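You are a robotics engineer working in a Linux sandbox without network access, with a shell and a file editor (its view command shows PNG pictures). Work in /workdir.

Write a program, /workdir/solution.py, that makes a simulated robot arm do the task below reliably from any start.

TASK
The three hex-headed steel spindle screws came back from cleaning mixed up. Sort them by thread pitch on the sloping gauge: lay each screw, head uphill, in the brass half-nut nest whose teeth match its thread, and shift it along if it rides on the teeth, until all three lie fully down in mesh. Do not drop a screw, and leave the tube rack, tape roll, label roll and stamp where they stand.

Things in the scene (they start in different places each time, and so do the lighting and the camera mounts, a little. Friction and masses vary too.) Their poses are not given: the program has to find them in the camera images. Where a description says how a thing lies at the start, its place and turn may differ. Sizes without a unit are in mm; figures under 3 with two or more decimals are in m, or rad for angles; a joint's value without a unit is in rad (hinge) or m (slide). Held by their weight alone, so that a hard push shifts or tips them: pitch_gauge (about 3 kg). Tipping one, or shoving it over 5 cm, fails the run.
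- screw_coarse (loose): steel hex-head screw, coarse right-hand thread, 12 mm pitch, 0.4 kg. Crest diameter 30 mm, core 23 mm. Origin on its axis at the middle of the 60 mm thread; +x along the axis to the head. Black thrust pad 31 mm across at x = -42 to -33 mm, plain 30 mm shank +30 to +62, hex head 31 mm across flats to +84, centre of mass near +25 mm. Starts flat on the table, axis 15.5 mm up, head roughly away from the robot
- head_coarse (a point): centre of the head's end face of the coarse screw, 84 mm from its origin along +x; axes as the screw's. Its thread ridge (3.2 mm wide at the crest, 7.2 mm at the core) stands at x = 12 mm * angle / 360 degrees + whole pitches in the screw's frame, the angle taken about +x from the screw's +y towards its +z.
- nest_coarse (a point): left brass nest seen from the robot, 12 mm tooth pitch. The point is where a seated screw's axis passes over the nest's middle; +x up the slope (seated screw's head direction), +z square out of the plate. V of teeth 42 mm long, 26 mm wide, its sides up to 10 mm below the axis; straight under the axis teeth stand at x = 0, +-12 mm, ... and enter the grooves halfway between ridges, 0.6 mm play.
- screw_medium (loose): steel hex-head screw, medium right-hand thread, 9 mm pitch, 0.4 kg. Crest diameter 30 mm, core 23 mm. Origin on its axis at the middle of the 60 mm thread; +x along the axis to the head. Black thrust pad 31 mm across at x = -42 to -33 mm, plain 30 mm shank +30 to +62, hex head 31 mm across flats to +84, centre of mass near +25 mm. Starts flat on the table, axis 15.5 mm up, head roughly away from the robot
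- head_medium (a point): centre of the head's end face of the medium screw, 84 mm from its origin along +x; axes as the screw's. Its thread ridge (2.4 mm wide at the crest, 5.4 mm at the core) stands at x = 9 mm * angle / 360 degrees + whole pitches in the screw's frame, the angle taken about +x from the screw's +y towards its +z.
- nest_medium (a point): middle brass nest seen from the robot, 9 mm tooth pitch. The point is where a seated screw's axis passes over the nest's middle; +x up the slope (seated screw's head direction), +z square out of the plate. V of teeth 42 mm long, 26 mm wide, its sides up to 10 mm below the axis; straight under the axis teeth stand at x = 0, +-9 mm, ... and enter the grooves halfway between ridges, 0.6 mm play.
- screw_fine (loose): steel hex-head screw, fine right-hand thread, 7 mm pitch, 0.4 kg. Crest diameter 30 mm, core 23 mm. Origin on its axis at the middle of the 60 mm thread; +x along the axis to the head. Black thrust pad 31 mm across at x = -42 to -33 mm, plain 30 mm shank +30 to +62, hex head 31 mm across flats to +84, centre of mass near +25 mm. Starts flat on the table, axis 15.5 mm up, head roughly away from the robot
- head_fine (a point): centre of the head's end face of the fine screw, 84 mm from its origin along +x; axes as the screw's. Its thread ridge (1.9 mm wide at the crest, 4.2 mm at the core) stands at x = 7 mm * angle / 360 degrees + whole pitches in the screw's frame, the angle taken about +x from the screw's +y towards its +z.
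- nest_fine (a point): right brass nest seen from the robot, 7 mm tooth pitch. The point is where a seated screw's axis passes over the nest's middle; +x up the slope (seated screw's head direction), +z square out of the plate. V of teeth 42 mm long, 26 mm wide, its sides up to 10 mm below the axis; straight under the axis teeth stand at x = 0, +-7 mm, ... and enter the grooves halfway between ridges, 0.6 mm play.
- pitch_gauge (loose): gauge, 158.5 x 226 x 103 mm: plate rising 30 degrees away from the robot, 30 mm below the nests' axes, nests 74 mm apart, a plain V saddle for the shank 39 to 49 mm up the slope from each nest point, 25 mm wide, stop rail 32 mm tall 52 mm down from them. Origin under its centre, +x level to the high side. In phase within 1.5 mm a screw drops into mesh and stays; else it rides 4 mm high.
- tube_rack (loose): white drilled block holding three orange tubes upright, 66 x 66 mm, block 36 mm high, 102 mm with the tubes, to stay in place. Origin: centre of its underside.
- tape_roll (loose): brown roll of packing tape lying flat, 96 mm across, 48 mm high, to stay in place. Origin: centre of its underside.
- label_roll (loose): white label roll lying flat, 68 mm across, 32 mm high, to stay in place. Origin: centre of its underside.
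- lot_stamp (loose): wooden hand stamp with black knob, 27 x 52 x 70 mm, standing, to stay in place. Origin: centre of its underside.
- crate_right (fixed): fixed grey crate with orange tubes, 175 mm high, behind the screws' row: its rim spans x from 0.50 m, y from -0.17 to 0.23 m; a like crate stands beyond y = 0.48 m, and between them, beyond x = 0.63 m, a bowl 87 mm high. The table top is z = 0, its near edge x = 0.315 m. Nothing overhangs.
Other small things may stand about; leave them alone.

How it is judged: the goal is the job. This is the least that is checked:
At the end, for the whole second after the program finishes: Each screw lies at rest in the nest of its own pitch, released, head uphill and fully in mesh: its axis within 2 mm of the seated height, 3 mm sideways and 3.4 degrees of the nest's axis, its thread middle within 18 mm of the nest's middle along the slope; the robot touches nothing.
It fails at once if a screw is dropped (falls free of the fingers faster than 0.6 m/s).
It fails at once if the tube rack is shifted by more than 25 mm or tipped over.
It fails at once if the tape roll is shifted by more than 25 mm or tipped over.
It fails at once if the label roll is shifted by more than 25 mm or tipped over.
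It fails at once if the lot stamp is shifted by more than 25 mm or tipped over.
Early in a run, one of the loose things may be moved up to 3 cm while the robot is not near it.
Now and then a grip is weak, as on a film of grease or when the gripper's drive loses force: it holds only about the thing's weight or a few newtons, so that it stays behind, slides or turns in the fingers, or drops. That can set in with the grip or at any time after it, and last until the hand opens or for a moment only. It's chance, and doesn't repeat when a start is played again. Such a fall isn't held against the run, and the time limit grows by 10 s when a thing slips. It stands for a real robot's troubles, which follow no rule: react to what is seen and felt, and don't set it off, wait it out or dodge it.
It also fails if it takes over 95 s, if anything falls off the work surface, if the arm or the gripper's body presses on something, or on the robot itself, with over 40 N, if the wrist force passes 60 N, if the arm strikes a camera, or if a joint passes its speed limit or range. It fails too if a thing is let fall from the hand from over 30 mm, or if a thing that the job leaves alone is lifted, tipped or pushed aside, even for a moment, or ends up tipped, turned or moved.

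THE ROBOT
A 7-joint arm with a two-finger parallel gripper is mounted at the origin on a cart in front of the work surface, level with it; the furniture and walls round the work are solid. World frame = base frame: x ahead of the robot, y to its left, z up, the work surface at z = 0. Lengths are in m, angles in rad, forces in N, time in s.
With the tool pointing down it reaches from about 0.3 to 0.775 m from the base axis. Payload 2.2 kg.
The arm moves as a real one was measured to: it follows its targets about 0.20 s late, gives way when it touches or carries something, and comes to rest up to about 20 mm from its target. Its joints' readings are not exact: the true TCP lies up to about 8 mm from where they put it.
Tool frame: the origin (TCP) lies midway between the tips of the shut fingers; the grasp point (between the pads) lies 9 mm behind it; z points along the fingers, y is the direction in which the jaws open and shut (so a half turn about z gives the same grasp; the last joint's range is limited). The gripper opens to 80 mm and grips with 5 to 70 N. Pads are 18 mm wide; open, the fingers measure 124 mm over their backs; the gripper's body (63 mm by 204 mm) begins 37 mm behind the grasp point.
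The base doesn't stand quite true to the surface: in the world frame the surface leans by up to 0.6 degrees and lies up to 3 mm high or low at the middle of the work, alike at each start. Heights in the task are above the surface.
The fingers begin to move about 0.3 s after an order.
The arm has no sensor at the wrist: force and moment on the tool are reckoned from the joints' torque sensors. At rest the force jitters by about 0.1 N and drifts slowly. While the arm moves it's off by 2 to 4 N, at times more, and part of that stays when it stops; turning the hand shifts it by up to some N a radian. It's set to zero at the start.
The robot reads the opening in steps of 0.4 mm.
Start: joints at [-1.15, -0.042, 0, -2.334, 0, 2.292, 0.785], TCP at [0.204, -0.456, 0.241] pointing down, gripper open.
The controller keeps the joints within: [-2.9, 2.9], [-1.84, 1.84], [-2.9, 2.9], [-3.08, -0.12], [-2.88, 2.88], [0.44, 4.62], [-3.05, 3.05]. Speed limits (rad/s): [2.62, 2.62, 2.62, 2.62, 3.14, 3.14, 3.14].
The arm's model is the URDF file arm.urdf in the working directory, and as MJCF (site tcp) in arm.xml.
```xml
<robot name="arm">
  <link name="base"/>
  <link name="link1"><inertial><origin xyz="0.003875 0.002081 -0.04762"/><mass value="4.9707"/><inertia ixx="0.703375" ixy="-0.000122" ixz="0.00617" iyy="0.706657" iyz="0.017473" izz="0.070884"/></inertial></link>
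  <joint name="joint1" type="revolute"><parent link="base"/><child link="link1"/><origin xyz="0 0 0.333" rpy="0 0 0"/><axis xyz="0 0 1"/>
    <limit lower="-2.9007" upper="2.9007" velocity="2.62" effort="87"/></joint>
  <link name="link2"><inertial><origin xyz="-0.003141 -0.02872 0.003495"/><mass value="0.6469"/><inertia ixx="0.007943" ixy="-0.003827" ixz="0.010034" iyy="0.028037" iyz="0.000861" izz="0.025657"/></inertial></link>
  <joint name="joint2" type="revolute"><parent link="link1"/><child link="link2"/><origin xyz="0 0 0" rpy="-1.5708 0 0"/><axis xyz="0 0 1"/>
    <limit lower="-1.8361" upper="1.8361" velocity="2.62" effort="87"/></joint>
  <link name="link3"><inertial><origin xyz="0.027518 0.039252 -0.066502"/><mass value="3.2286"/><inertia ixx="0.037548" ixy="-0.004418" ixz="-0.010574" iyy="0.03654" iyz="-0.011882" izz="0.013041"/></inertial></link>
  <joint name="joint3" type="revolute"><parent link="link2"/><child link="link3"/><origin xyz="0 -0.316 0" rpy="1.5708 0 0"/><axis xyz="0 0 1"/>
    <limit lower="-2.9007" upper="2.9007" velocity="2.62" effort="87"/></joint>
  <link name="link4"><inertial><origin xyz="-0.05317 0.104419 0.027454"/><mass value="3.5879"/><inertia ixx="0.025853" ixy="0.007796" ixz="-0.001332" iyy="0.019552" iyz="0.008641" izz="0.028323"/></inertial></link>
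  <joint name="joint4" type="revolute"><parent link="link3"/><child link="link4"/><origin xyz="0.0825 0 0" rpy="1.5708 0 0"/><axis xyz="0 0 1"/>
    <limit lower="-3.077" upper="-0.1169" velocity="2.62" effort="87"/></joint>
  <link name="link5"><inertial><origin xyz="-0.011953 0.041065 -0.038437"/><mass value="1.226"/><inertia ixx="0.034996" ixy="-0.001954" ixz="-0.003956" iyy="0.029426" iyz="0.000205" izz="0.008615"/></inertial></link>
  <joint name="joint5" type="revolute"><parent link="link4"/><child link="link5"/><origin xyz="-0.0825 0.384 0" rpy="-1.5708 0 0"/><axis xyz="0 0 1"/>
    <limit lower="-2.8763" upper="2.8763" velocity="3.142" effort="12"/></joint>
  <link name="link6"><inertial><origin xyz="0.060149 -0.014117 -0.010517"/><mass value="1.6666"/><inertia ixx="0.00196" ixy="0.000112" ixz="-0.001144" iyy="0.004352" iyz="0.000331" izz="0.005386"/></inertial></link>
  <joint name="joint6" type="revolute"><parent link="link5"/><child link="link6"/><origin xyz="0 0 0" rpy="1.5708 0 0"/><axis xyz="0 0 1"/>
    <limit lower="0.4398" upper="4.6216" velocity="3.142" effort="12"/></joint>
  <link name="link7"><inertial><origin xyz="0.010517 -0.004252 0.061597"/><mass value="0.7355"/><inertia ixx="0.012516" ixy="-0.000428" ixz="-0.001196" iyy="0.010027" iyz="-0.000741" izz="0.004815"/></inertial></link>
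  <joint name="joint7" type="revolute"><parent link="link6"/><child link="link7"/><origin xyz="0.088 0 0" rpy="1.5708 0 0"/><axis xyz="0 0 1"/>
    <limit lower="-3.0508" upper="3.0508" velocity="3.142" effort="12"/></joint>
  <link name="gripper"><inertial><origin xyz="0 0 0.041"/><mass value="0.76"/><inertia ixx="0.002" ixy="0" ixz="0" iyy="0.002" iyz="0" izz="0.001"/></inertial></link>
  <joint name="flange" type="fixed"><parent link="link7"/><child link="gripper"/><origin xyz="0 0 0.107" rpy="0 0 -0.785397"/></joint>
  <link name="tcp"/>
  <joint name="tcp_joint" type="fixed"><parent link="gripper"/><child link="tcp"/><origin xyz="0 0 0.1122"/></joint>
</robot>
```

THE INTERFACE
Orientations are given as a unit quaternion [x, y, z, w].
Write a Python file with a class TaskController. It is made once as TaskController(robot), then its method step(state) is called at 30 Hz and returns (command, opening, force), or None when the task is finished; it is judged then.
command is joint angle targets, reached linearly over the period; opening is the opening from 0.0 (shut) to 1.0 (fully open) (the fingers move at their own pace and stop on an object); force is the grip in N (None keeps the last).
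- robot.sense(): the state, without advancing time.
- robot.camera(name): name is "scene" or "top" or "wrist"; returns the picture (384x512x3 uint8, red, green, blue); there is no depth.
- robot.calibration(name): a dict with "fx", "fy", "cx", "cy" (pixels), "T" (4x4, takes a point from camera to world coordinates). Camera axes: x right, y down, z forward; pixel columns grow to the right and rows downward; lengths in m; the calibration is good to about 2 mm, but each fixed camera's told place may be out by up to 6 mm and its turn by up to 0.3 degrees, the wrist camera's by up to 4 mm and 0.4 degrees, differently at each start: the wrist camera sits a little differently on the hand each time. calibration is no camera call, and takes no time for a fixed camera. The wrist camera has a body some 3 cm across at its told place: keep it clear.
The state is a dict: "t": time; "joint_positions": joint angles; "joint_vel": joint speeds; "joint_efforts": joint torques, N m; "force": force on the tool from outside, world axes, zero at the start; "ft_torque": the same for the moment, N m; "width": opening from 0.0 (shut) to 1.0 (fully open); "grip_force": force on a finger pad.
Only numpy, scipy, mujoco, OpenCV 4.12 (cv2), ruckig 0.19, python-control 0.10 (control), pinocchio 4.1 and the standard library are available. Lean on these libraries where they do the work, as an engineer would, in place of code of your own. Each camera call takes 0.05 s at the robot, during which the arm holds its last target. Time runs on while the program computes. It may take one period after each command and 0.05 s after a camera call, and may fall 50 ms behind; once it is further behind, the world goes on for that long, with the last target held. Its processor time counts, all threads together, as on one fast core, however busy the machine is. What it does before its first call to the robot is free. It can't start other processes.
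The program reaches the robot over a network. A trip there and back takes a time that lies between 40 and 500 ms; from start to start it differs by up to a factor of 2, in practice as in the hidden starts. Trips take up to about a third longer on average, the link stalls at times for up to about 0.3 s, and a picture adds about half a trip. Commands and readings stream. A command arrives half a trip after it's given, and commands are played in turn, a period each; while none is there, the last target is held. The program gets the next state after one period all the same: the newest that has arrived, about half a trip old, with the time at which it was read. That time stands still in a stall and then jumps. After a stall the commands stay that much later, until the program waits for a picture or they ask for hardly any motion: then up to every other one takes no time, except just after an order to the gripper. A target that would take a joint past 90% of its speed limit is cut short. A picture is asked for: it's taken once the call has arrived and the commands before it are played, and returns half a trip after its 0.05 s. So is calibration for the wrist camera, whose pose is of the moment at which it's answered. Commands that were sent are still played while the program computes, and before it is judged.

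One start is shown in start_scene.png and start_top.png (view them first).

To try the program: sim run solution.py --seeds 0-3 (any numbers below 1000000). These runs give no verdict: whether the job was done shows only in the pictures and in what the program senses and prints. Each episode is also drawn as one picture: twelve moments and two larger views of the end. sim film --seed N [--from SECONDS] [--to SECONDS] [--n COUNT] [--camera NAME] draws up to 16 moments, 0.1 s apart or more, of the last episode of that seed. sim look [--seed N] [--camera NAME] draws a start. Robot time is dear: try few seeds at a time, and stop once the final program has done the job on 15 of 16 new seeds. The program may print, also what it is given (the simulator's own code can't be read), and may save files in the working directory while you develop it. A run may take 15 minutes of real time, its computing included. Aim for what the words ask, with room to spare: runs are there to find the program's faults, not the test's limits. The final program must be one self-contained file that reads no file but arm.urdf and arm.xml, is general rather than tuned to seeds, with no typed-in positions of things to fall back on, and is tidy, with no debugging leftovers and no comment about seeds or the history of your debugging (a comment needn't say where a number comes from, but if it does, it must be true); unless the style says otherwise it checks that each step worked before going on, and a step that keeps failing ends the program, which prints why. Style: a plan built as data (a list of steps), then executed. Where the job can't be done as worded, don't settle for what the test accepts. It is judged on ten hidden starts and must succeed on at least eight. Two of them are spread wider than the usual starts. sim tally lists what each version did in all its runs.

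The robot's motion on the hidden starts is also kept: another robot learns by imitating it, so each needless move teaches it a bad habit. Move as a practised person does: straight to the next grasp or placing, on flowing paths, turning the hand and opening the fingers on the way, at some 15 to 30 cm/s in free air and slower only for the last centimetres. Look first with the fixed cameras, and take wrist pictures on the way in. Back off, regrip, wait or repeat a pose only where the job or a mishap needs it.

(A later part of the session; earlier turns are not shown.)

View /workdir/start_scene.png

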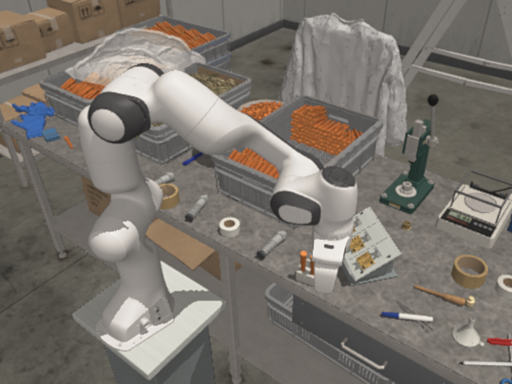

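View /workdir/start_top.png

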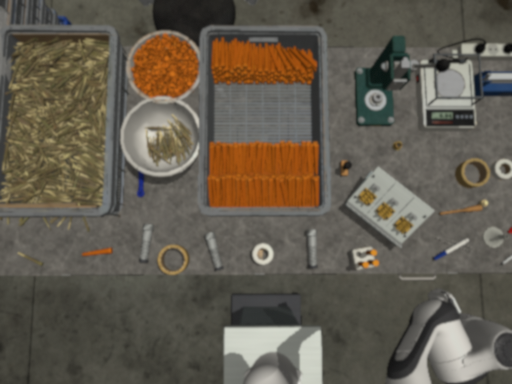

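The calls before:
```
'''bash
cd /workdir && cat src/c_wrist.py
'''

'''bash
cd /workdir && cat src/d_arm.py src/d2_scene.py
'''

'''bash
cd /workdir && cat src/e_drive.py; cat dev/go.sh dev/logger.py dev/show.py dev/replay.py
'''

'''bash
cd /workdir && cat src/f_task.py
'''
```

```text

# ---------------------------------------------------------------- model fitting in wrist pictures

def finger_shapes(width):
    """Corner points of convex pieces of the two fingers, in the tool frame."""
    tip = grid([-10, 10], [0, 15], [0, -21]) * MM
    root = np.r_[grid([-11, 11], [8, 17], [-20]), grid([-13, 13], [8, 27], [-48])] * MM
    return [(piece + (0, width / 2, 0)) * (1, side, 1) for side in (-1, 1) for piece in (tip, root)]


def screw_shapes(T):
    ring = np.c_[np.zeros(10), np.cos(np.arange(10) * np.pi / 5), np.sin(np.arange(10) * np.pi / 5)]
    return [apply(T, np.r_[ring * r + (a, 0, 0), ring * r + (b, 0, 0)])
            for a, b, r in ((PAD_END, HEAD_START, 16 * MM), (HEAD_START, HEAD_END, 18 * MM))]


def screw_radius(thread, x, angle):
    """The screw's surface; without a thread, its smooth envelope."""
    radius = np.where(x < PAD_START, PAD_R, np.where(x > HEAD_START, 16.7 * MM, CREST_R))
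    if thread:
        off = np.abs(wrap(x - thread.pitch * angle / (2 * np.pi), thread.pitch))
        ridge = np.interp(off, (thread.crest / 2, thread.root / 2), (CREST_R, CORE_R))
        radius = np.where(np.abs(x) < THREAD_END, ridge, radius)
    return np.where((x < PAD_END) | (x > HEAD_END), 0, radius)


def screw_sides(eye, thread, along):
    """Points of the screw's two side outlines seen from `eye`, level with the places `along` its axis."""
    distance, bearing = np.hypot(*eye[1:]), np.arctan2(eye[2], eye[1])
    near = CREST_R ** 2 / distance + (span(8 * MM, 0.5 * MM) if thread else np.zeros(1))
    zoom = distance / (distance - near)
    x = eye[0] + (along[:, None] - eye[0]) / zoom
    side = np.array([-1, 1])[:, None, None]
    out = np.full((2,) + x.shape, 13 * MM)
    for _ in range(2):
        radius = screw_radius(thread, x, bearing + np.arctan2(side * out, near))
        out[:] = np.sqrt(np.maximum(radius ** 2 - near ** 2, 1e-8))
    widest = (out * zoom).argmax(-1)
    a, b = near[widest], side[..., 0] * np.take_along_axis(out, widest[..., None], -1)[..., 0]
    c, s = np.cos(bearing), np.sin(bearing)
    return list(np.stack([x[np.arange(len(along)), widest], a * c - b * s, a * s + b * c], -1))


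def screw_arc(eye, x, radius, near_side, count):
    angle = np.arctan2(eye[2], eye[1]) + np.linspace(-1.05, 1.05, count) + (0 if near_side else np.pi)
    return np.c_[np.full(count, x), radius * np.cos(angle), radius * np.sin(angle)]


ScrewFit = namedtuple("ScrewFit", "T support thread_score")
SUPPORT = 0.55                 # least share of a fitted outline that must lie on edges
ON_TABLE = (0.01, 0.01, 0.01, 1, 0.02, 0.1)       # doubt about a screw's pose, as a twist along its axis
IN_HAND = (0.002, 0.002, 0.002, 0.08, 0.05, 0.05)


class WristView(View):
    """Fits models of the fingers, a screw and the gauge to a wrist picture."""

    COLOURS = np.float32([[1 / 3, 1 / 3, 1 / 3], [1.2, 0, -1.2], [-0.7, 1.4, -0.7]])

    def __init__(self, image, calibration, tool, mount, width):
        super().__init__(image, calibration, tool @ mount)
        self.tool = tool
        self.colour = cv2.transform(blur(image.astype(np.float32), 0.6), self.COLOURS)
        self.fingers = [apply(tool, shape) for shape in finger_shapes(width)]
        self._edges = None

    # -- general tools

    def cover(self, shapes, margin):
        mask = np.zeros(self.log.shape[:2], np.uint8)
        for shape in shapes:
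            hull = cv2.convexHull(np.clip(self.project(shape), -3000, 3000).round().astype(np.int32))
            cv2.fillConvexPoly(mask, hull, 1)
            cv2.polylines(mask, [hull], True, 1, 2 * margin + 1)
        return mask

    def visible(self, uv, cover, border=3):
        return self.shows(uv, border) & (sample(cover, uv) == 0)

    def trace(self, T, curves, cover=None):
        """World points, pixels and picture normals along the visible parts of curves given in the frame T."""
        points = [apply(T, curve) for curve in curves]
        uv = [self.project(p) for p in points]
        normals = unit(np.concatenate([np.gradient(p, axis=0) for p in uv]) + 1e-9)[:, ::-1] * (1, -1)
        points, uv = np.concatenate(points), np.concatenate(uv)
        keep = self.shows(uv) if cover is None else self.visible(uv, cover)
        return points[keep], uv[keep], normals[keep]

    def edges(self):
        """Edge direction as a doubled-angle vector, of length near 1 on any clear edge however faint."""
        if self._edges is None:
            level = self.colour[..., 0] + 8
            gx, gy = (cv2.Sobel(self.colour, -1, *d, scale=1 / 8) for d in ((1, 0), (0, 1)))
            xx, yy, xy = (cv2.transform(p, np.ones((1, 3))) for p in (gx * gx, gy * gy, gx * gy))
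            self._edges = cv2.merge([xx - yy, 2 * xy]) / (xx + yy + (0.02 * level) ** 2)[..., None]
        return self._edges

    @staticmethod
    def doubled(normals):
        return np.c_[normals[:, 0] ** 2 - normals[:, 1] ** 2, 2 * normals[:, 0] * normals[:, 1]]

    def offsets(self, uv, normals, reach, kind):
        """How far along its normal each model point is from an "edge", a "rise" or a dark "line"; and a weight."""
        steps = span(reach + 2.5, 0.5)
        profile = sample(self.colour, uv[:, None] + steps[:, None] * normals[:, None])
        profile /= profile[..., :1].mean(1, keepdims=True) + 8
        if kind == "line":
            response = (np.minimum(profile[:, :-8], profile[:, 8:]) - profile[:, 4:-4])[..., 0]
        else:
            change = profile[:, 6:-2] - profile[:, 2:-6]
            response = change[..., 0] if kind == "rise" else np.linalg.norm(change, axis=-1)
        before, at, after = response[:, :-2], response[:, 1:-1], response[:, 2:]
        steps = steps[5:-5]
        clear = np.tanh(at / (0.08 if kind == "edge" else 0.3)) * (at >= before) * (at >= after)
        best = np.arange(len(uv)), (clear * np.exp(-0.5 * (steps / reach) ** 2)).argmax(1)
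        return steps[best[1]] + 0.5 * vertex(before[best], at[best], after[best]), np.maximum(clear[best], 0) ** 2

    def search(self, T, frame, moves, points, weights, evidence):
        """The best of the poses T moved by `moves` (twists in `frame`): world points, weighted, on an evidence map."""
        R = Rotation.from_rotvec(moves[:, 3:]).as_matrix()
        C = self.K @ (inv(self.T) @ frame)[:3]
        P = np.concatenate([C[:, :3] @ R, (moves[:, :3] @ C[:, :3].T + C[:, 3])[..., None]], -1)
        local = np.c_[apply(inv(frame), points), np.ones(len(points))]
        p = (P.reshape(-1, 4).astype(np.float32) @ local.T.astype(np.float32)).reshape(len(moves), 3, -1)
        depth = np.maximum(p[:, 2], 1e-3)
        values = cv2.remap(evidence, p[:, 0] / depth, p[:, 1] / depth, cv2.INTER_NEAREST)
        best = moves[(values.reshape(len(moves), -1) @ weights.ravel().astype(np.float32)).argmax()]
        return frame @ pose(best[:3], best[3:]) @ inv(frame) @ T

    def refine(self, T, frame, sigma, measure, reaches, prior=None):
        """Robust least squares on picture offsets, held to `prior` (or T) by `sigma`, a twist in `frame`."""
        prior = T if prior is None else prior
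        local, C = inv(frame) @ prior, inv(self.T) @ frame
        move = twist(inv(frame) @ T @ inv(local))
        stiffness = np.diag(1 / np.square(sigma))
        for reach in reaches:
            points, normals, offsets, weights = measure(T, reach)
            p = apply(inv(frame), points)
            c = apply(C, p)
            n = normals * self.K[[0, 1], [0, 1]] / c[:, 2:]
            a = np.c_[n, -(n * c[:, :2]).sum(1) / c[:, 2]] @ C[:3, :3]
            J, step = np.c_[a, np.cross(p - move[:3], a)], np.zeros(6)
            for scale in np.geomspace(reach, max(reach / 5, 0.5), 5):
                w = weights / (1 + ((offsets - J @ step) / scale) ** 2) ** 2
                step = np.linalg.solve(J.T @ (w[:, None] * J) + stiffness, J.T @ (w * offsets) - stiffness @ move)
            move = move + step
            T = frame @ pose(move[:3], move[3:]) @ local
        return T, (np.abs(offsets - J @ step) < 1) & (weights > 0.15)

    # -- the fingers

    def mount_error(self):
        """Where the wide open fingers appear, relative to where they are; None if they are not made out."""
        corners = np.array([[8.2, 42, -4.1], [8.2, 48.7, -4.1], [8.2, 48.7, -18], [8.2, 47.7, -18.5],
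                            [-8.2, 47.3, -18.8], [-8.2, 41, -18.8]]) * MM
        curves = [np.linspace(corners[i], corners[i + 1], 14)[2:-2][::side] * (1, side, 1)
                  for side in (-1, 1) for i in (0, 1, 3, 4)]

        def measure(T, reach):
            points, uv, normals = self.trace(T, curves)
            return points, normals, *self.offsets(uv, normals, reach, "rise")

        T, agree = self.refine(self.tool, self.tool, [4 * MM] * 3 + [1e-5] * 3, measure, (18, 10, 4, 2))
        return inv(self.tool) @ T if agree.mean() > 0.5 else None

    # -- a screw

    def screw_outline(self, T, thread, step):
        eye = apply(inv(T), self.eye)
        return screw_sides(eye, thread, np.arange(PAD_END + 2 * MM, HEAD_START - 4 * MM, step)) + \
            [screw_arc(eye, PAD_END, PAD_R, eye[0] > PAD_END, int(0.03 / step)),
             screw_arc(eye, PAD_START, PAD_R if eye[0] < PAD_START else CREST_R, True, int(0.03 / step))]

    def search_screw(self, T, frame, stages, ignore=()):
        """Place the screw's smooth outline, with its dark pad, by ever finer searches: (moves, their spacing) each."""
        cover = self.cover([*self.fingers, *ignore], 2)
        evidence = cv2.merge([self.edges() * (1 - cover)[..., None], self.grey()])
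        for moves, spacing in stages:
            eye = apply(inv(T), self.eye)
            softness = 0.6 * spacing * self.K[0, 0] / np.linalg.norm(eye)
            head = screw_sides(eye, None, np.linspace(66 * MM, 80 * MM, 3)) + \
                [screw_arc(eye, HEAD_END, 16 * MM, eye[0] < HEAD_END, 6)]
            points, _, normals = self.trace(T, self.screw_outline(T, None, 5 * MM) + head)
            shades = [apply(T, screw_arc(eye, x, CREST_R, True, 3)) for x in (-37.5 * MM, -26 * MM)]
            weights = np.zeros((len(points) + 6, 3))
            weights[:-6, :2], weights[-6:, 2] = self.doubled(normals), np.repeat([-1, 1], 3) / max(softness, 2)
            found = self.search(T, frame, moves, np.concatenate([points] + shades), weights, blur(evidence, softness))
            T, frame = found, found @ inv(T) @ frame
        return T

    def thread_score(self, T, thread, cover):
        """How well the thread's outline lies along edges."""
        sides = screw_sides(apply(inv(T), self.eye), thread, np.arange(-29 * MM, 25 * MM, 0.5 * MM))
        _, uv, normals = self.trace(T, sides, cover)
        return (sample(self.edges(), uv) * self.doubled(normals)).sum() / max(len(uv), 60) if len(uv) else 0.0

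    def fit_screw(self, T, thread, frame, sigma, reaches, prior=None):
        cover = self.cover(self.fingers, 2)

        def measure(T, reach):
            points, uv, normals = self.trace(T, self.screw_outline(T, thread, MM), cover)
            if not len(uv):
                return points, normals, np.zeros(0), np.zeros(0)
            return points, normals, *self.offsets(uv, normals, reach, "edge")

        T, agree = self.refine(T, frame, sigma, measure, reaches, prior)
        return ScrewFit(T, agree.sum() / max(len(agree), 100), self.thread_score(T, thread, cover))

    def fit_thread(self, T, thread, frame, sigma):
        """Try the thread at all phases, which are turns of the screw about its axis, and fit the best."""
        cover = self.cover(self.fingers, 2)
        rolled = [T @ turn(x=a) for a in np.linspace(0, 2 * np.pi, round(thread.pitch / MM), endpoint=False)]
        T = max(rolled, key=lambda candidate: self.thread_score(candidate, thread, cover))
        return self.fit_screw(T, thread, frame, sigma, (3, 2, 1.5))

    def find_screw(self, T, ignore, reach=(42 * MM, 42 * MM), swing=16 * DEG, tilt=0.0):
        """The pose of a loose screw near T, elsewhere than in the shapes `ignore`."""
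        step = 3 * MM if max(reach) < 0.05 else 4 * MM
        T = self.search_screw(T, T, [
            (grid(span(reach[0], step), span(reach[1], step), [0], [0], [0], span(swing, max(4 * DEG, swing / 4))), step),
            (grid(span(4 * MM, MM), span(3 * MM, MM), span(12 * MM, 4 * MM), [0], span(tilt, 6 * DEG),
                  span(4 * DEG, 2 * DEG)), MM)], ignore)
        return self.fit_screw(T, None, T, (0.01, 0.01, 0.01, 1e-4, 0.01 + tilt, 0.1), (4, 2)).T

    def fit_held(self, T, thread):
        """A screw between the fingers, last known at T. The search widens while the fit is poor."""
        frame, sigma = self.tool @ shift(z=-GRIP_DEPTH), IN_HAND
        near = grid(span(6 * MM, MM), span(2 * MM, MM), span(3 * MM, 1.5 * MM), [0], span(4 * DEG, 2 * DEG),
                    span(3 * DEG, 1.5 * DEG)), MM
        wide = grid(span(45 * MM, 3 * MM), [0], span(12 * MM, 3 * MM), [0], span(50 * DEG, 5 * DEG),
                    span(8 * DEG, 8 * DEG)), 3 * MM
        fits = [self.fit_screw(T, thread, frame, sigma, (4, 2, 1.5))]
        for stages in ([near], [wide, near, near]):
            if max(fit.support for fit in fits) < 0.8:
                found = self.search_screw(T, frame, stages)
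                fits.append(self.fit_screw(found, thread, frame, sigma, (5, 3, 2, 1.5)))
                if thread and fits[-1].support < 0.8:
                    fits.append(self.fit_thread(fits[-1].T, thread, frame, sigma))
        return max(fits, key=lambda fit: fit.support)

    # -- the gauge

    SOCKETS = np.array([(x, nest + y, -21.8) for nest in (-74, 0, 74) for x in (-14, 14) for y in (-19.5, 19.5)]) * MM
    BOLTS = grid([-25.3, 65], [-103, 103], [-28.6]) * MM
    RULES = [np.linspace((-41, y, -30), (89, y, -30), 27) * MM for y in (-37, 37)]
    BLOCKS = [grid([-21, 21], [y - 13, y + 13], [-25, -10]) * MM for y in (-74, 0, 74)]

    def fit_gauge(self, T, held, seated, reach, tilt_sigma):
        """The gauge's pose near T and the number of bolts that bear it out. `held` are the poses of screws in
        the hand, `seated` those of screws on the gauge, in its frame."""
        in_hand = self.fingers + [shape for screw in held for shape in screw_shapes(screw)]
        frame = pose(T[:3, 3], (0, 0, heading(T)))
        prior = T

        def on_gauge(T):
            return [shape for screw in seated for shape in screw_shapes(T @ screw)]

        red = self.log[..., 0]
        if reach:
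            brass = np.clip(self.channel(0.6, 0.4, -1) / 0.6, 0, 1)
            thin = np.minimum(cv2.morphologyEx(red, cv2.MORPH_BLACKHAT, np.ones((7, 7))), 0.6)
            evidence = cv2.merge([brass - 0.4, thin]) * (1 - self.cover(in_hand, 2))[..., None]
            nests = np.array([0, 74, -74])[:, None, None] * (0, 1, 0)
            inside = (nests + np.r_[grid([-18, -6, 6], [-10, 10], [-18]), grid([-5, 5], [-22, 22], [-26]),
                                    grid([-18], [0], [-20])]).reshape(-1, 3) * MM
            outside = (nests + np.r_[grid([-15, 0, 15], [-29, 29], [-30]), grid([-25], [-20, -7, 7, 20], [-30]),
                                     grid([27], [-22, 22], [-30])]).reshape(-1, 3) * MM
            marks = np.r_[self.SOCKETS, self.SOCKETS, self.RULES[0][::2], self.RULES[1][::2]]
            weights = np.repeat([[1, 0], [-1, 0], [0, 3]], [len(inside), len(outside), len(marks)], 0)
            for moves, softness in (
                    (grid(span(reach, 4 * MM), span(reach, 4 * MM), [0], [0], [0], span(12 * DEG, 4 * DEG)), 3),
                    (grid(*[span(4 * MM, 2 * MM)] * 2, span(12 * MM, 4 * MM), [0], [0], span(4 * DEG, 2 * DEG)), 2.5),
                    (grid(*[span(2 * MM, MM)] * 2, span(4 * MM, 2 * MM), [0], [0], span(1.6 * DEG, 0.8 * DEG)), 1.5)):
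                points = apply(T, np.r_[inside, outside, marks])
                keep = sample(self.cover(on_gauge(T), 0), self.project(points)) == 0
                T = self.search(T, pose(T[:3, 3]), moves, points[keep], weights[keep], blur(evidence, softness))
        cover = self.cover(in_hand + on_gauge(T) + [apply(T, block) for block in self.BLOCKS], 3)

        def measure(T, reach):
            rows = []
            for spot, radius in [(s, 1.8 * MM) for s in apply(T, self.SOCKETS)] + \
                                [(b, 4.2 * MM) for b in apply(T, self.BOLTS)]:
                uv = self.project(spot[None])
                size = radius * self.K[0, 0] / apply(inv(self.T), spot)[2]
                if self.visible(uv, cover, size + 2)[0]:
                    offset, weight = self.dark_spot(red, uv[0], size, reach)
                    rows.append(([spot, spot], np.eye(2), offset, [weight * (8 if radius < 2 * MM else 2)] * 2))
            self.spot_rows = 2 * len(rows)
            points, uv, normals = self.trace(T, self.RULES, cover)
            rows.append((points, normals, *(self.offsets(uv, normals, reach, "line") if len(uv) else ([], []))))
            return [np.concatenate(column) for column in zip(*rows)]

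        sigma = [0.03, 0.03, 0.01, tilt_sigma, tilt_sigma, 0.2 if reach else 0.02]
        T, agree = self.refine(T, frame, sigma, measure, (5, 3, 2), prior)
        return T, int(agree[:self.spot_rows].reshape(-1, 2).all(1).sum())

    @staticmethod
    def dark_spot(image, uv, radius, reach):
        """Offset from uv of the centre of a dark spot of about this radius, and a weight."""
        reach = int(np.ceil(reach)) + 1
        half = reach + int(3 * radius)
        patch = cv2.getRectSubPix(image, (2 * half + 1,) * 2, tuple(uv))
        contrast = (blur(patch, 1.1 * radius) - blur(patch, 0.6 * radius))[half - reach:half + reach + 1,
                                                                           half - reach:half + reach + 1]
        cells, strength = peaks(contrast, 3, 0.06)
        return (cells[0] - reach, np.tanh(strength[0] / 0.15)) if len(cells) else (np.zeros(2), 0.0)
```

```text

# ---------------------------------------------------------------- the arm

class Arm:
    """Kinematics, and a model of the soft joint servo that turns a wanted motion into joint targets."""

    LOW = np.array([-2.9, -1.84, -2.9, -3.08, -2.88, 0.44, -3.05])
    HIGH = np.array([2.9, 1.84, 2.9, -0.12, 2.88, 4.62, 3.05])
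    POSTURE = np.array([0, 0, 0, -2.2, 0, 2.5, 0])
    POSTURE_WEIGHT = np.array([0.02, 0.02, 1, 0.02, 0.4, 0.02, 0.01])
    FLANGE = 0.1122

    # Fitted to logged free motion: springs and dampers at the joints and at the flange, dry friction,
    # and the loads that the servo's gravity compensation misses.
    JOINT_SPRING = np.array([40, 30, 50, 25, 35, 25, 10])
    FLANGE_SPRING = np.repeat([369, 13.9], 3)
    JOINT_DAMPER = np.array([5.14, 7.06, 5.71, 6.11, 3.32, 2.37, 1.25])
    FLANGE_DAMPER = np.repeat([31.4, 1.76], 3)
    FRICTION = np.array([0.78, 0.94, 0.72, 0.755, 0.815, 0.60, 0.35])
    TORQUE_BIAS = np.array([-0.10, 0.15, 0.02, 0.14, 0.04, 0.10, -0.016])
    HAND_MASS, HAND_MOMENT = 0.326, np.array([0.003, -0.002, 0.019])
    STRAY_GRAVITY = np.array([0.098, -0.044, 0.0])
    MASS_SCALE = 0.9

    def __init__(self):
        self.model = mujoco.MjModel.from_xml_path("arm.xml")
        self.model.opt.gravity[:] = self.STRAY_GRAVITY
        self.model.opt.disableflags |= mujoco.mjtDisableBit.mjDSBL_CONSTRAINT
        self.data = mujoco.MjData(self.model)

    def fk(self, q):
        self.data.qpos[:] = q
        mujoco.mj_kinematics(self.model, self.data)
        T = np.eye(4)
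        T[:3, :3], T[:3, 3] = self.data.site_xmat[0].reshape(3, 3), self.data.site_xpos[0]
        return T

    def jacobian(self, q):
        T, J = self.fk(q), np.zeros((6, 7))
        mujoco.mj_comPos(self.model, self.data)
        mujoco.mj_jacSite(self.model, self.data, J[:3], J[3:], 0)
        return T, J

    def ik(self, goal, q, rest, weight, rounds):
        """Joint angles for a tool pose, as near `rest` as the pose allows and clear of the joint limits."""
        for i in range(rounds):
            T, J = self.jacobian(q)
            error = pose_error(goal, T)
            above, below = (np.exp(np.minimum(d / 0.04, 6)) for d in (q - self.HIGH + 0.1, self.LOW + 0.1 - q))
            give = 1 / (weight + 25 * (above + below))
            pull = -0.5 * give * (weight * (q - rest) + above - below) * (i < rounds - 2)
            step = pull + give * (J.T @ np.linalg.solve((J * give) @ J.T + 1e-6 * np.eye(6), error - J @ pull))
            q = q + step * min(1, 0.25 / (np.abs(step).max() + 1e-12))
        return q

    def posture(self, goal):
        """The preferred joint angles for a tool pose."""
        azimuth = np.arctan2(goal[1, 3], goal[0, 3])
        seed = self.POSTURE + (azimuth, 0, 0, 0, 0, 0, max(azimuth - hand_yaw(goal) - 0.75 * np.pi, -2.8))
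        return self.ik(goal, seed, self.POSTURE + (azimuth, 0, 0, 0, 0, 0, 0), self.POSTURE_WEIGHT, 30)

    def nearby(self, goal, q):
        """The joint angles for a tool pose that are closest to q."""
        return self.ik(goal, q, q, np.ones(7), 8)

    def spheres(self, q):
        """Spheres that together cover the arm and the hand."""
        T = self.fk(q)
        joints = self.data.xpos[[2, 3, 4, 5, 7]]
        links = [p for a, b in zip(joints, joints[1:]) for p in np.linspace(a, b, 7)]
        hand = apply(T, np.r_[grid([0], span(0.08, 0.04), [-0.07]), [[0, 0, -0.14], [0.07, -0.02, -0.09], [0, 0, 0]]])
        housing = self.data.xpos[5] + grid([0], [0.08], [0, -0.06, -0.12]) @ self.data.xmat[5].reshape(3, 3).T
        return [(p, 0.085) for p in (*links, *housing)] + [(p, 0.06) for p in hand]

    def servo(self, q):
        T, J = self.jacobian(q)
        at_flange = J.copy()
        at_flange[:3] += np.cross(T[:3, 2] * self.FLANGE, J[3:].T).T
        spring = np.diag(self.JOINT_SPRING) + (at_flange.T * self.FLANGE_SPRING) @ at_flange
        damper = np.diag(self.JOINT_DAMPER) + (at_flange.T * self.FLANGE_DAMPER) @ at_flange
        return T, J, spring, damper

    def target(self, q, speed, acceleration, slip, force, trim):
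        """The target whose spring pull drives the arm through q while its tool exerts `force`."""
        T, J, spring, damper = self.servo(q)
        self.data.qvel[:], self.data.qacc[:] = speed, acceleration
        mujoco.mj_inverse(self.model, self.data)
        up = np.array([0, 0, 9.81])
        wrench = np.r_[self.HAND_MASS * up + force, np.cross(T[:3, :3] @ self.HAND_MOMENT, up)]
        torque = self.MASS_SCALE * self.data.qfrc_inverse + damper @ speed + self.FRICTION * slip + \
            J.T @ wrench + self.TORQUE_BIAS + trim
        return np.clip(q + np.linalg.solve(spring, torque), self.LOW + 0.01, self.HIGH - 0.01)


# ---------------------------------------------------------------- paths

FREE_SPEED, CONTACT_SPEED, JOINT_SPEED, JOINT_ACCELERATION = 0.29, 0.025, 1.4, 6.0
HAND_DOWN = turn(y=np.pi)      # fingers down, the camera on the -x side: over a screw's thread


def hand_yaw(T):
    """The hand's turn about the vertical, counted within the one full turn that the last joint allows."""
    middle = np.arctan2(T[1, 3], T[0, 3]) - 122 * DEG
    return middle + wrap(np.arctan2(-T[0, 1], T[1, 1]) - middle, 2 * np.pi)


class Move:
    """A move between two sets of joint angles. The hand turns as it would with the joints moving evenly, after
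    the share `steady` of the way; the tool's position follows a spline guided by via points."""

    SHARES = 0.5 - 0.5 * np.cos(np.linspace(0, np.pi, 30))

    def __init__(self, arm, start, end, steady=0.0, settled=1.0):
        self.arm, self.start, self.end = arm, start, end
        u = np.clip((self.SHARES - steady) / (settled - steady), 0, 1)
        self.even = start + (0.4 * u + 0.6 * smoothstep(u))[:, None] * (end - start)
        self.turning = np.array([arm.fk(q) for q in self.even])

    def poses(self, vias):
        points = np.array([self.turning[0, :3, 3], *vias, self.turning[-1, :3, 3]])
        degree = min(3, len(points) - 1)
        knots = np.r_[np.zeros(degree), np.linspace(0, 1, len(points) - degree + 1), np.ones(degree)]
        spline, u = BSpline(knots, points, degree), np.linspace(0, 1, 200)
        travel = np.r_[0, np.cumsum(np.linalg.norm(np.diff(spline(u), axis=0), axis=1) + 1e-9)]
        poses = self.turning.copy()
        poses[:, :3, 3] = spline(np.interp(self.SHARES * travel[-1], travel, u))
        return poses

    def joints(self, poses):
        """Joint angles along the poses. Near a singularity the orientation gives way."""
        weight = np.repeat([80.0, 5.0], 3)
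        path, detour = [], np.zeros(7)
        for goal, even in zip(poses[1:-1], self.even[1:-1]):
            for _ in range(3):
                T, J = self.arm.jacobian(even + detour)
                A = weight[:, None] * J
                detour = np.linalg.solve(A.T @ A + np.eye(7), A.T @ (weight * pose_error(goal, T) + A @ detour))
            path.append(np.clip(even + detour, Arm.LOW + 0.04, Arm.HIGH - 0.04))
        return np.array([self.start, *path, self.end])

    def timed(self, vias, gentle_start=False, gentle_end=False):
        """Joint angles for each control period; at a gentle end the last centimetres are slow."""
        poses, u = self.poses(vias), np.linspace(0, len(self.SHARES) - 1, 240)
        path = CubicSpline(np.arange(len(poses)), self.joints(poses))
        steps = np.linalg.norm(np.diff(CubicSpline(np.arange(len(poses)), poses[:, :3, 3])(u), axis=0), axis=1)
        travel = np.cumsum(steps)
        speed = np.full(len(steps), FREE_SPEED)
        if gentle_start:
            speed = np.minimum(speed, 0.08 + 6 * travel)
        if gentle_end:
            speed = np.minimum(speed, CONTACT_SPEED + 6 * (travel[-1] - travel))
        turns = np.diff(path(u), axis=0)
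        lengths = np.linalg.norm(turns, axis=1) + 1e-9
        bends = np.linalg.norm(np.gradient(turns / lengths[:, None], axis=0), axis=1)
        periods = np.max([steps / speed, np.abs(turns).max(1) / JOINT_SPEED,
                          np.sqrt(bends * lengths / JOINT_ACCELERATION)], 0)
        clock = np.r_[0, np.cumsum(gaussian_filter1d(periods, 5, mode="nearest") + 1e-7)]
        ramp = np.hanning(int(np.clip(0.65 * np.sqrt(clock[-1]), 0.3, 0.7) / DT) + 2)
        ticks = np.linspace(0, clock[-1], int(np.ceil(clock[-1] / DT)) + 1)
        ticks = np.convolve(np.pad(ticks, len(ramp) - 1, "edge"), ramp / ramp.sum(), "valid")
        return gaussian_filter1d(path(np.interp(ticks, clock, u)), 0.9, 0, mode="nearest")


# ---------------------------------------------------------------- the scene, and room to move in it

OPENING = 50 * MM
GRIP_DEPTH = 8 * MM            # the finger tips reach this far past the screw's axis
PICK_HOVER, NEST_HOVER = 60 * MM, 30 * MM
CAMERA_PLACE = np.array([77, -23, -93]) * MM      # roughly, in the tool frame
CORRIDOR_END = -0.25           # past this y the crates no longer narrow the way

# Where along the screw; the hand's lean towards the thread's end, its roll about the screw, and its swing
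# about the vertical, which the screw follows as the fingers close.
Grasp = namedtuple("Grasp", "along lean roll swing", defaults=(0, 0))


def upright(T, up=(0, 0, 1)):
    """A screw's pose without its turn about its own axis."""
    U = T.copy()
    U[:3, 1] = unit(np.cross(up, T[:3, 0]))
    U[:3, 2] = np.cross(T[:3, 0], U[:3, 1])
    return U


def hold_of(grasp):
    """The tool's pose on an upright screw that the fingers have closed on."""
    return pose((grasp.along, 0, 0), (0, -grasp.lean, 0)) @ HAND_DOWN @ shift(z=GRIP_DEPTH)


def gripped(screw, grasp):
    """The pose that an upright screw takes as the fingers close."""
    return screw @ pose((grasp.along, 0, 0), (0, 0, grasp.swing)) @ pose((-grasp.along, 0, 0), (grasp.roll, 0, 0))


def hand_on(screw, grasp):
    return gripped(screw, grasp) @ hold_of(grasp)


@dataclass(eq=False)
class Screw:
    T: np.ndarray                  # pose in the world, while it is loose
    kind: str = None
    evidence: Counter = field(default_factory=Counter)     # summed thread scores of each kind
    either_way: bool = False       # its head may be at either end of T
    shunned: list = field(default_factory=list)            # grasps on which the hand was blocked
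    seat: np.ndarray = None        # pose in the gauge's frame, once it lies in its nest


@dataclass
class Scene:
    gauge: np.ndarray
    rolls: dict = field(default_factory=dict)
    tubes: np.ndarray = None
    clutter: tuple = ()
    screws: list = field(default_factory=list)
    offset: tuple = (0, 0, 0)      # from where the top camera puts things to where the hand finds them

    def nest(self, kind):
        return self.gauge @ shift(y=THREADS[kind].nest_y)

    def loose(self):
        return [screw for screw in self.screws if screw.seat is None]

    def seats(self):
        return [screw.seat for screw in self.screws if screw.seat is not None]

    def rack(self):
        """The rack's pose: its tubes stand on three corners of a square."""
        a, b = max(itertools.combinations(self.tubes, 2), key=lambda pair: np.linalg.norm(pair[0] - pair[1]))
        return pose((*(a + b) / 2, 0), (0, 0, np.arctan2(*(a - b)[::-1]) + np.pi / 4))


class Room:
    """Distances from the hand, its load and the wrist to each thing in the scene but the screw in hand.
    Things are grown sideways by the doubt about their place, so a distance of zero is just acceptable."""

    RANGE, COMFORT = 22 * MM, 12 * MM
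    BOX, CYLINDER, CAPSULE, SPHERE, MESH = (getattr(mujoco.mjtGeom, "mjGEOM_" + name)
                                            for name in ("BOX", "CYLINDER", "CAPSULE", "SPHERE", "MESH"))

    def __init__(self, scene, but, doubt=5 * MM):
        self.spec = mujoco.MjSpec.from_file("arm.xml")
        self.things = []           # (weight, shapes); touching a bystander weighs most
        self.add_robot()
        self.add_scene(scene, but, doubt)
        self.owner = np.repeat(np.arange(len(self.things)), [len(shapes) for _, shapes in self.things])
        self.weights = np.array([weight for weight, _ in self.things])
        for _, shapes in self.things:
            for kind, T, size in shapes:
                self.spec.worldbody.add_geom(type=kind, size=size, pos=T[:3, 3], quat=self.free_joint(T)[3:],
                                             contype=0, conaffinity=1)
        self.model = self.spec.compile()
        self.data = mujoco.MjData(self.model)

    def add_robot(self):
        hand, load = (self.spec.worldbody.add_body() for _ in range(2))
        hand.add_freejoint(), load.add_freejoint()

        def part(body, **shape):
            body.add_geom(contype=1, conaffinity=0, margin=self.RANGE, **shape)

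        def rod(body, kind, a, b, radius):
            part(body, type=kind, fromto=np.r_[a, b] * MM, size=(radius * MM, 0, 0))

        hulls = finger_shapes(OPENING) + [
            np.r_[grid([-19, 19], [-102, 102], [-46]), grid([-24, 24], [-103, 103], [-112])] * MM,   # gripper body
            grid([-22, 22], [0, 92], [-112, -158]) * MM]                                            # cable socket
        for i, hull in enumerate(hulls):
            self.spec.add_mesh(name=f"hull{i}", uservert=hull.ravel())
            part(hand, type=self.MESH, meshname=f"hull{i}")
        rod(hand, self.CYLINDER, (0, 0, -112), (0, 0, -275), 46)
        rod(hand, self.CAPSULE, (50, -23, -100), (77, -23, -93), 21)                                # camera
        rod(load, self.CYLINDER, (-42, 0, 0), (84, 0, 0), 17)
        rod(self.spec.body("link5"), self.CAPSULE, (0, -5, 0), (0, 78, 0), 55)
        rod(self.spec.body("link5"), self.CAPSULE, (0, 85, -40), (0, 30, -200), 45)

    def add_scene(self, scene, but, doubt):
        def box(T, low, high, grow=doubt):
            return self.BOX, T @ shift(*np.add(low, high) / 2), np.subtract(high, low) / 2 + (grow, grow, 0)

        def post(xy, radius, height):
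            return self.CYLINDER, seen @ shift(*xy, height / 2), (radius + doubt, height / 2, 0)

        seen = shift(*scene.offset)
        self.things += [(1, [box(np.eye(4), *corners, 4 * MM)]) for corners in FIXTURES]
        self.things += [(2, [post(xy, *ROLLS[name])]) for name, xy in scene.rolls.items()]
        if scene.tubes is not None:
            self.things.append((2, [box(seen @ scene.rack(), np.array([-33, -33, 0]) * MM, np.array([33, 33, 36]) * MM)]))
            self.things.append((3, [post(xy, 9 * MM, TUBE_TOP + MM) for xy in scene.tubes]))
        self.things.append((2, [post(xy, 4 * MM, 20 * MM) for xy in scene.clutter]))
        self.things += [(1, [box(scene.gauge, *np.array(corners) * MM, 2 * MM)]) for corners in (
            ((-60, -113, -70), (96, 113, -30)), ((-60, -113, -30), (-52, 113, 2)))]               # plate, rail
        self.nests = len(self.things)
        self.things.append((1, [box(scene.nest(kind), *np.array(corners) * MM, MM) for kind in THREADS for corners in (
            ((-21, -13, -30), (21, 13, -10)), ((-21, -25, -30), (21, 25, -22)), ((39, -13, -30), (49, 13, -10)))]))
        for screw in scene.screws:
            if screw is not but:
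                T = seen @ screw.T if screw.seat is None else scene.gauge @ screw.seat
                self.things.append((0.5, [(self.CYLINDER, T @ pose((21 * MM, 0, 0), (0, np.pi / 2, 0)),
                                           (17 * MM, 63 * MM, 0))]))

    @staticmethod
    def free_joint(T):
        state = np.r_[T[:3, 3], 0, 0, 0, 0]
        mujoco.mju_mat2Quat(state[3:], T[:3, :3].ravel())
        return state

    def gaps(self, hand, load=None, joints=None):
        away = (0, 0, 2, 1, 0, 0, 0)
        self.data.qpos[:7] = 0 if joints is None else joints
        self.data.qpos[7:14] = self.free_joint(hand)
        self.data.qpos[14:] = away if load is None else self.free_joint(load)
        mujoco.mj_kinematics(self.model, self.data)
        mujoco.mj_collision(self.model, self.data)
        gaps = np.full(len(self.things), self.RANGE)
        if self.data.ncon:
            np.minimum.at(gaps, self.owner[self.data.contact.geom.min(1)], self.data.contact.dist)
        return gaps

    def crowding(self, gaps):
        """Zero with comfortable room, growing as it shrinks, and steeply once it is used up."""
        return self.weights @ (0.5 * np.maximum(1 - gaps / self.COMFORT, 0) ** 2 + np.maximum(-gaps, 0) / (2 * MM))


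def cheapest(options, extra_cost, limit=np.inf):
    """Among (cost, option) pairs sorted by cost, the least cost below `limit` with extra_cost(option, budget)
    added, and its option."""
    best = limit, None
    for cost, option in options:
        if cost >= best[0]:
            break
        total = cost + extra_cost(option, best[0] - cost)
        if total < best[0]:
            best = total, option
    return best


def ranked_grasps(places, leans):
    """Grasps in order of preference: `places` (mm: cost) on the screw, the hand upright and square to it."""
    return sorted((places[along] + 0.2 * (lean / 20) ** 2 + 0.1 * abs(roll) / 6 + 0.35 * abs(swing) / 20,
                   Grasp(along * MM, lean * DEG, roll * DEG, swing * DEG))
                  for along, lean, roll, swing in grid(list(places), leans, [0, -6, 6], [0, -10, 10, -20, 20]))


CARRYING_GRASPS = ranked_grasps({27: 0, 17: 0.12, 39: 0.1, 7: 0.35, 51: 0.3, 72: 0.7}, [-25, -12, 0, 10, 18, 25])
PULLING_GRASPS = ranked_grasps({27: 0, 7: 0.05, 51: 0.05, -8: 0.2, -22: 0.25, -35: 0.3, -43: 0.5},
                               [-25, -12, 0, 12, 22, 33])
NEST_ROLLS = [(0.1 * abs(roll / 12) ** 3, roll * DEG) for roll in (0, 6, -6, 11, -11, 15, 19)]
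REGRASP_COST = 1.5


class Planner:
    """Chooses grasps and paths for one screw."""

    def __init__(self, arm, scene, screw):
        self.arm, self.scene, self.screw = arm, scene, screw
        self.room = Room(scene, screw)
        self.nest_costs = {}

    def reach_cost(self, hand):
        q = self.arm.posture(hand)
        missed = np.abs(pose_error(hand, self.arm.fk(q))).max() > MM
        near_limit = max(0, 0.2 - np.minimum(q - Arm.LOW, Arm.HIGH - q).min())
        return 100 * missed + 5 * near_limit + 0.5 * (q[6] > 1.5) + \
            self.room.crowding(self.room.gaps(shift(z=2), joints=q))

    def pick_cost(self, T, grasp, budget, way_in=PICK_HOVER):
        load = gripped(T, grasp)
        hand = load @ hold_of(grasp)
        gaps = self.room.gaps(hand, load if grasp.swing else None)
        for back in (way_in, way_in / 2):
            if self.room.crowding(gaps) < budget:
                gaps = np.minimum(gaps, self.room.gaps(hand @ shift(z=-back)))
        return self.room.crowding(gaps) + 2 * self.screw.shunned.count(grasp[:2])

    def nest_roll(self, hold):
        """The cost of laying the screw down with this hold, and the best roll of the hand about the screw."""
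        def cost(roll, budget):
            hand = self.scene.nest(self.screw.kind) @ pose((2 * MM, 0, 0), (roll, 0, 0)) @ hold
            gaps = np.minimum(self.room.gaps(hand), self.room.gaps(shift(z=NEST_HOVER) @ hand))
            gaps[self.room.nests] = Room.RANGE
            return self.room.crowding(gaps)
        total, roll = cheapest(NEST_ROLLS, cost)
        return total + self.reach_cost(self.scene.nest(self.screw.kind) @ turn(x=roll) @ hold), roll

    def nest_cost(self, grasp):
        if self.screw.kind and grasp[:2] not in self.nest_costs:
            self.nest_costs[grasp[:2]] = self.nest_roll(hold_of(grasp))[0]
        return self.nest_costs.get(grasp[:2], 0)

    def grasp(self, options=CARRYING_GRASPS, limit=np.inf):
        """The cost and the best of `options`; a carrying grasp must also suit the screw's nest."""
        T = upright(self.screw.T)

        def cost(grasp, budget):
            carrying = options is CARRYING_GRASPS
            if carrying and self.nest_costs.get(grasp[:2], 0) >= budget:
                return np.inf
            total = self.pick_cost(T, grasp, budget)
            if total < budget and carrying:
                total += self.nest_cost(grasp)
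            return total + (self.reach_cost(hand_on(T, grasp)) if total < budget else 0)
        return cheapest(options, cost, limit)

    def viewpoint(self, grasp):
        """A tool pose on the way to the grasp from which the camera sees the thread nearly side on."""
        T = upright(self.screw.T)
        options = []
        for lean, along, back in grid([grasp.lean, min(grasp.lean, 10 * DEG), 0], [grasp.along, 27 * MM],
                                      PICK_HOVER + np.array([0, 0.025, 0.05, 0.08, 0.11])):
            hand = hand_on(T, grasp._replace(lean=lean, along=along)) @ shift(z=-back)
            eye = apply(inv(T) @ hand, CAMERA_PLACE) + (15 * MM, 0, 0)
            slant = abs(np.arctan2(eye[0], eye[2]))
            options.append((max(slant - 22 * DEG, 0) / (25 * DEG) + 3 * back + 0.3 * abs(lean - grasp.lean) +
                            3 * abs(along - grasp.along), hand))
        return cheapest(sorted(options, key=lambda option: option[0]),
                        lambda hand, _: self.room.crowding(self.room.gaps(hand)))[1]

    def free_places(self, T, reach):
        """Poses on the table near T, with the cost of going there and of picking the screw up again; best first."""
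        plain = [(cost + self.nest_cost(grasp), grasp) for cost, grasp in CARRYING_GRASPS
                 if not (grasp.roll or grasp.swing) and grasp.lean > -20 * DEG]
        plain = sorted(plain)[:5] + [option for option in plain if option[1][:2] == (17 * MM, 25 * DEG)]
        places = []
        yaws = {heading(T), heading(T) - 0.4, heading(T) + 0.4} if abs(heading(T)) < 1 else {0, heading(T)}
        for x, y, yaw in grid(np.arange(0.39, 0.56, 0.02), T[1, 3] + span(reach, 0.025), list(yaws)):
            goal = lying(x, y, yaw)
            if self.room.gaps(shift(z=2), goal).min() > 8 * MM:
                cost = cheapest(plain, lambda grasp, budget: self.pick_cost(goal, grasp, budget), 12)[0]
                places.append((cost + 2 * np.linalg.norm((goal - T)[:2, 3]) + 0.2 * abs(yaw - heading(T)), goal))
        return sorted(places, key=lambda place: place[0])

    def relocation(self, limit):
        """A grasp, a better place for the screw, and how high to lift it on the way; None if too costly."""
        T = upright(self.screw.T)
        places = self.free_places(T, 0.2)
        grasps = {}
        for cost, grasp in PULLING_GRASPS:
            least = grasps.get(grasp[:2], (limit,))[0]
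            if cost < least and (cost := cost + self.pick_cost(T, grasp, least - cost)) < least:
                grasps[grasp[:2]] = cost, grasp
        options = sorted(((a + b, (grasp, goal)) for a, grasp in sorted(grasps.values())[:6] for b, goal in places[:60]),
                         key=lambda option: option[0])
        lifts = {}

        def cost(option, budget):
            grasp, goal = option
            start, hold = gripped(T, grasp._replace(roll=0)), turn(x=grasp.roll) @ hold_of(grasp)
            total = self.pick_cost(goal, grasp._replace(swing=0), budget)
            if total >= budget:
                return np.inf
            allowed = np.minimum(np.minimum(*(self.room.gaps(S @ hold, S) for S in (start, goal))) - 3 * MM, 3 * MM)
            for lift in (12 * MM, 65 * MM) if grasp.along > 0 else (12 * MM,):
                way = [pose(start[:3, 3] + u * (goal - start)[:3, 3] + (0, 0, lift * np.sqrt(np.sin(np.pi * u))),
                            (0, 0, heading(start) + u * wrap(heading(goal) - heading(start), 2 * np.pi)))
                       for u in np.linspace(0.08, 0.92, 8)]
                if all((self.room.gaps(S @ hold, S) >= allowed).all() for S in way):
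                    lifts[id(option)] = lift
                    return total + 3 * lift + self.reach_cost(hand_on(T, grasp)) + self.reach_cost(goal @ hold)
            return np.inf
        best = cheapest(options, cost, limit)[1]
        return best and (*best, lifts[id(best)])

    def route(self, q, goal, leave, arrive, held=None, **pace):
        """The timed joint path on an arc that is short and has room to spare. It sets off along the vector
        `leave` and comes in from the direction of `arrive`."""
        start = self.arm.fk(q)
        a, b = start[:3, 3] + leave, goal[:3, 3] + arrive
        distance = np.linalg.norm(b - a) + MM
        length = distance + np.linalg.norm(leave) + np.linalg.norm(arrive)
        move = Move(self.arm, q, self.arm.posture(goal), min(0.5 * np.linalg.norm(leave) / length, 0.3),
                    1 - min(0.6 * np.linalg.norm(arrive) / length, 0.3))

        def gaps(T):
            return self.room.gaps(T, None if held is None else T @ held)

        def vias(limit, first_rise, last_rise, inset, aside):
            shares = np.array([0.25, 0.75] if not inset else [0, min(inset / distance, 0.3),
                                                              1 - min(inset / distance, 0.3), 1])
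            last = b + (0, aside, 0)
            middle = a + shares[:, None] * (last - a)
            middle[:, 0] = np.minimum(middle[:, 0], np.maximum(limit, middle[:, 0] * (middle[:, 1] < CORRIDOR_END)))
            middle[:, 2] = np.maximum(middle[:, 2], min(a[2], b[2]) + np.where(shares < 0.5, first_rise, last_rise))
            return [a, *middle, last]

        @functools.cache
        def cost(shape):
            """Length and height, and what the path lacks of full room; near an end, of the room at that end."""
            poses = move.poses(vias(*shape))
            places = poses[:, :3, 3]
            wanted = np.minimum(*[gap - 2 * MM + 0.12 * np.linalg.norm(places - place, axis=1)[:, None]
                                  for gap, place in ends])
            found = np.array([gaps(T) for T in poses])
            lack = np.maximum(np.minimum(wanted, Room.RANGE) - found, 0) * np.interp(found, (0, Room.RANGE), (15, 1))
            return np.linalg.norm(np.diff(places, axis=0), axis=1).sum() + 0.8 * places[:, 2].mean() + \
                lack.max(0) @ self.room.weights

        ends = [(gaps(T), T[:3, 3]) for T in (start, goal)]
        rises = [0, 0.02, 0.04, 0.06, 0.09, 0.12, 0.16]
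        choices = [1, 0.47, 0.435, 0.4, 0.365], rises, rises, [0, 0.07], [0, -0.03, 0.03]
        shape = (0.435, 0.09, 0.09, 0.07, 0) if distance > 0.15 else (1, 0, 0, 0, 0)
        for i in (0, 1, 2, 4, 3, 0, 1, 2):
            shape = min((shape[:i] + (value,) + shape[i + 1:] for value in choices[i]), key=cost)
        return move.timed(vias(*shape), **pace)
```

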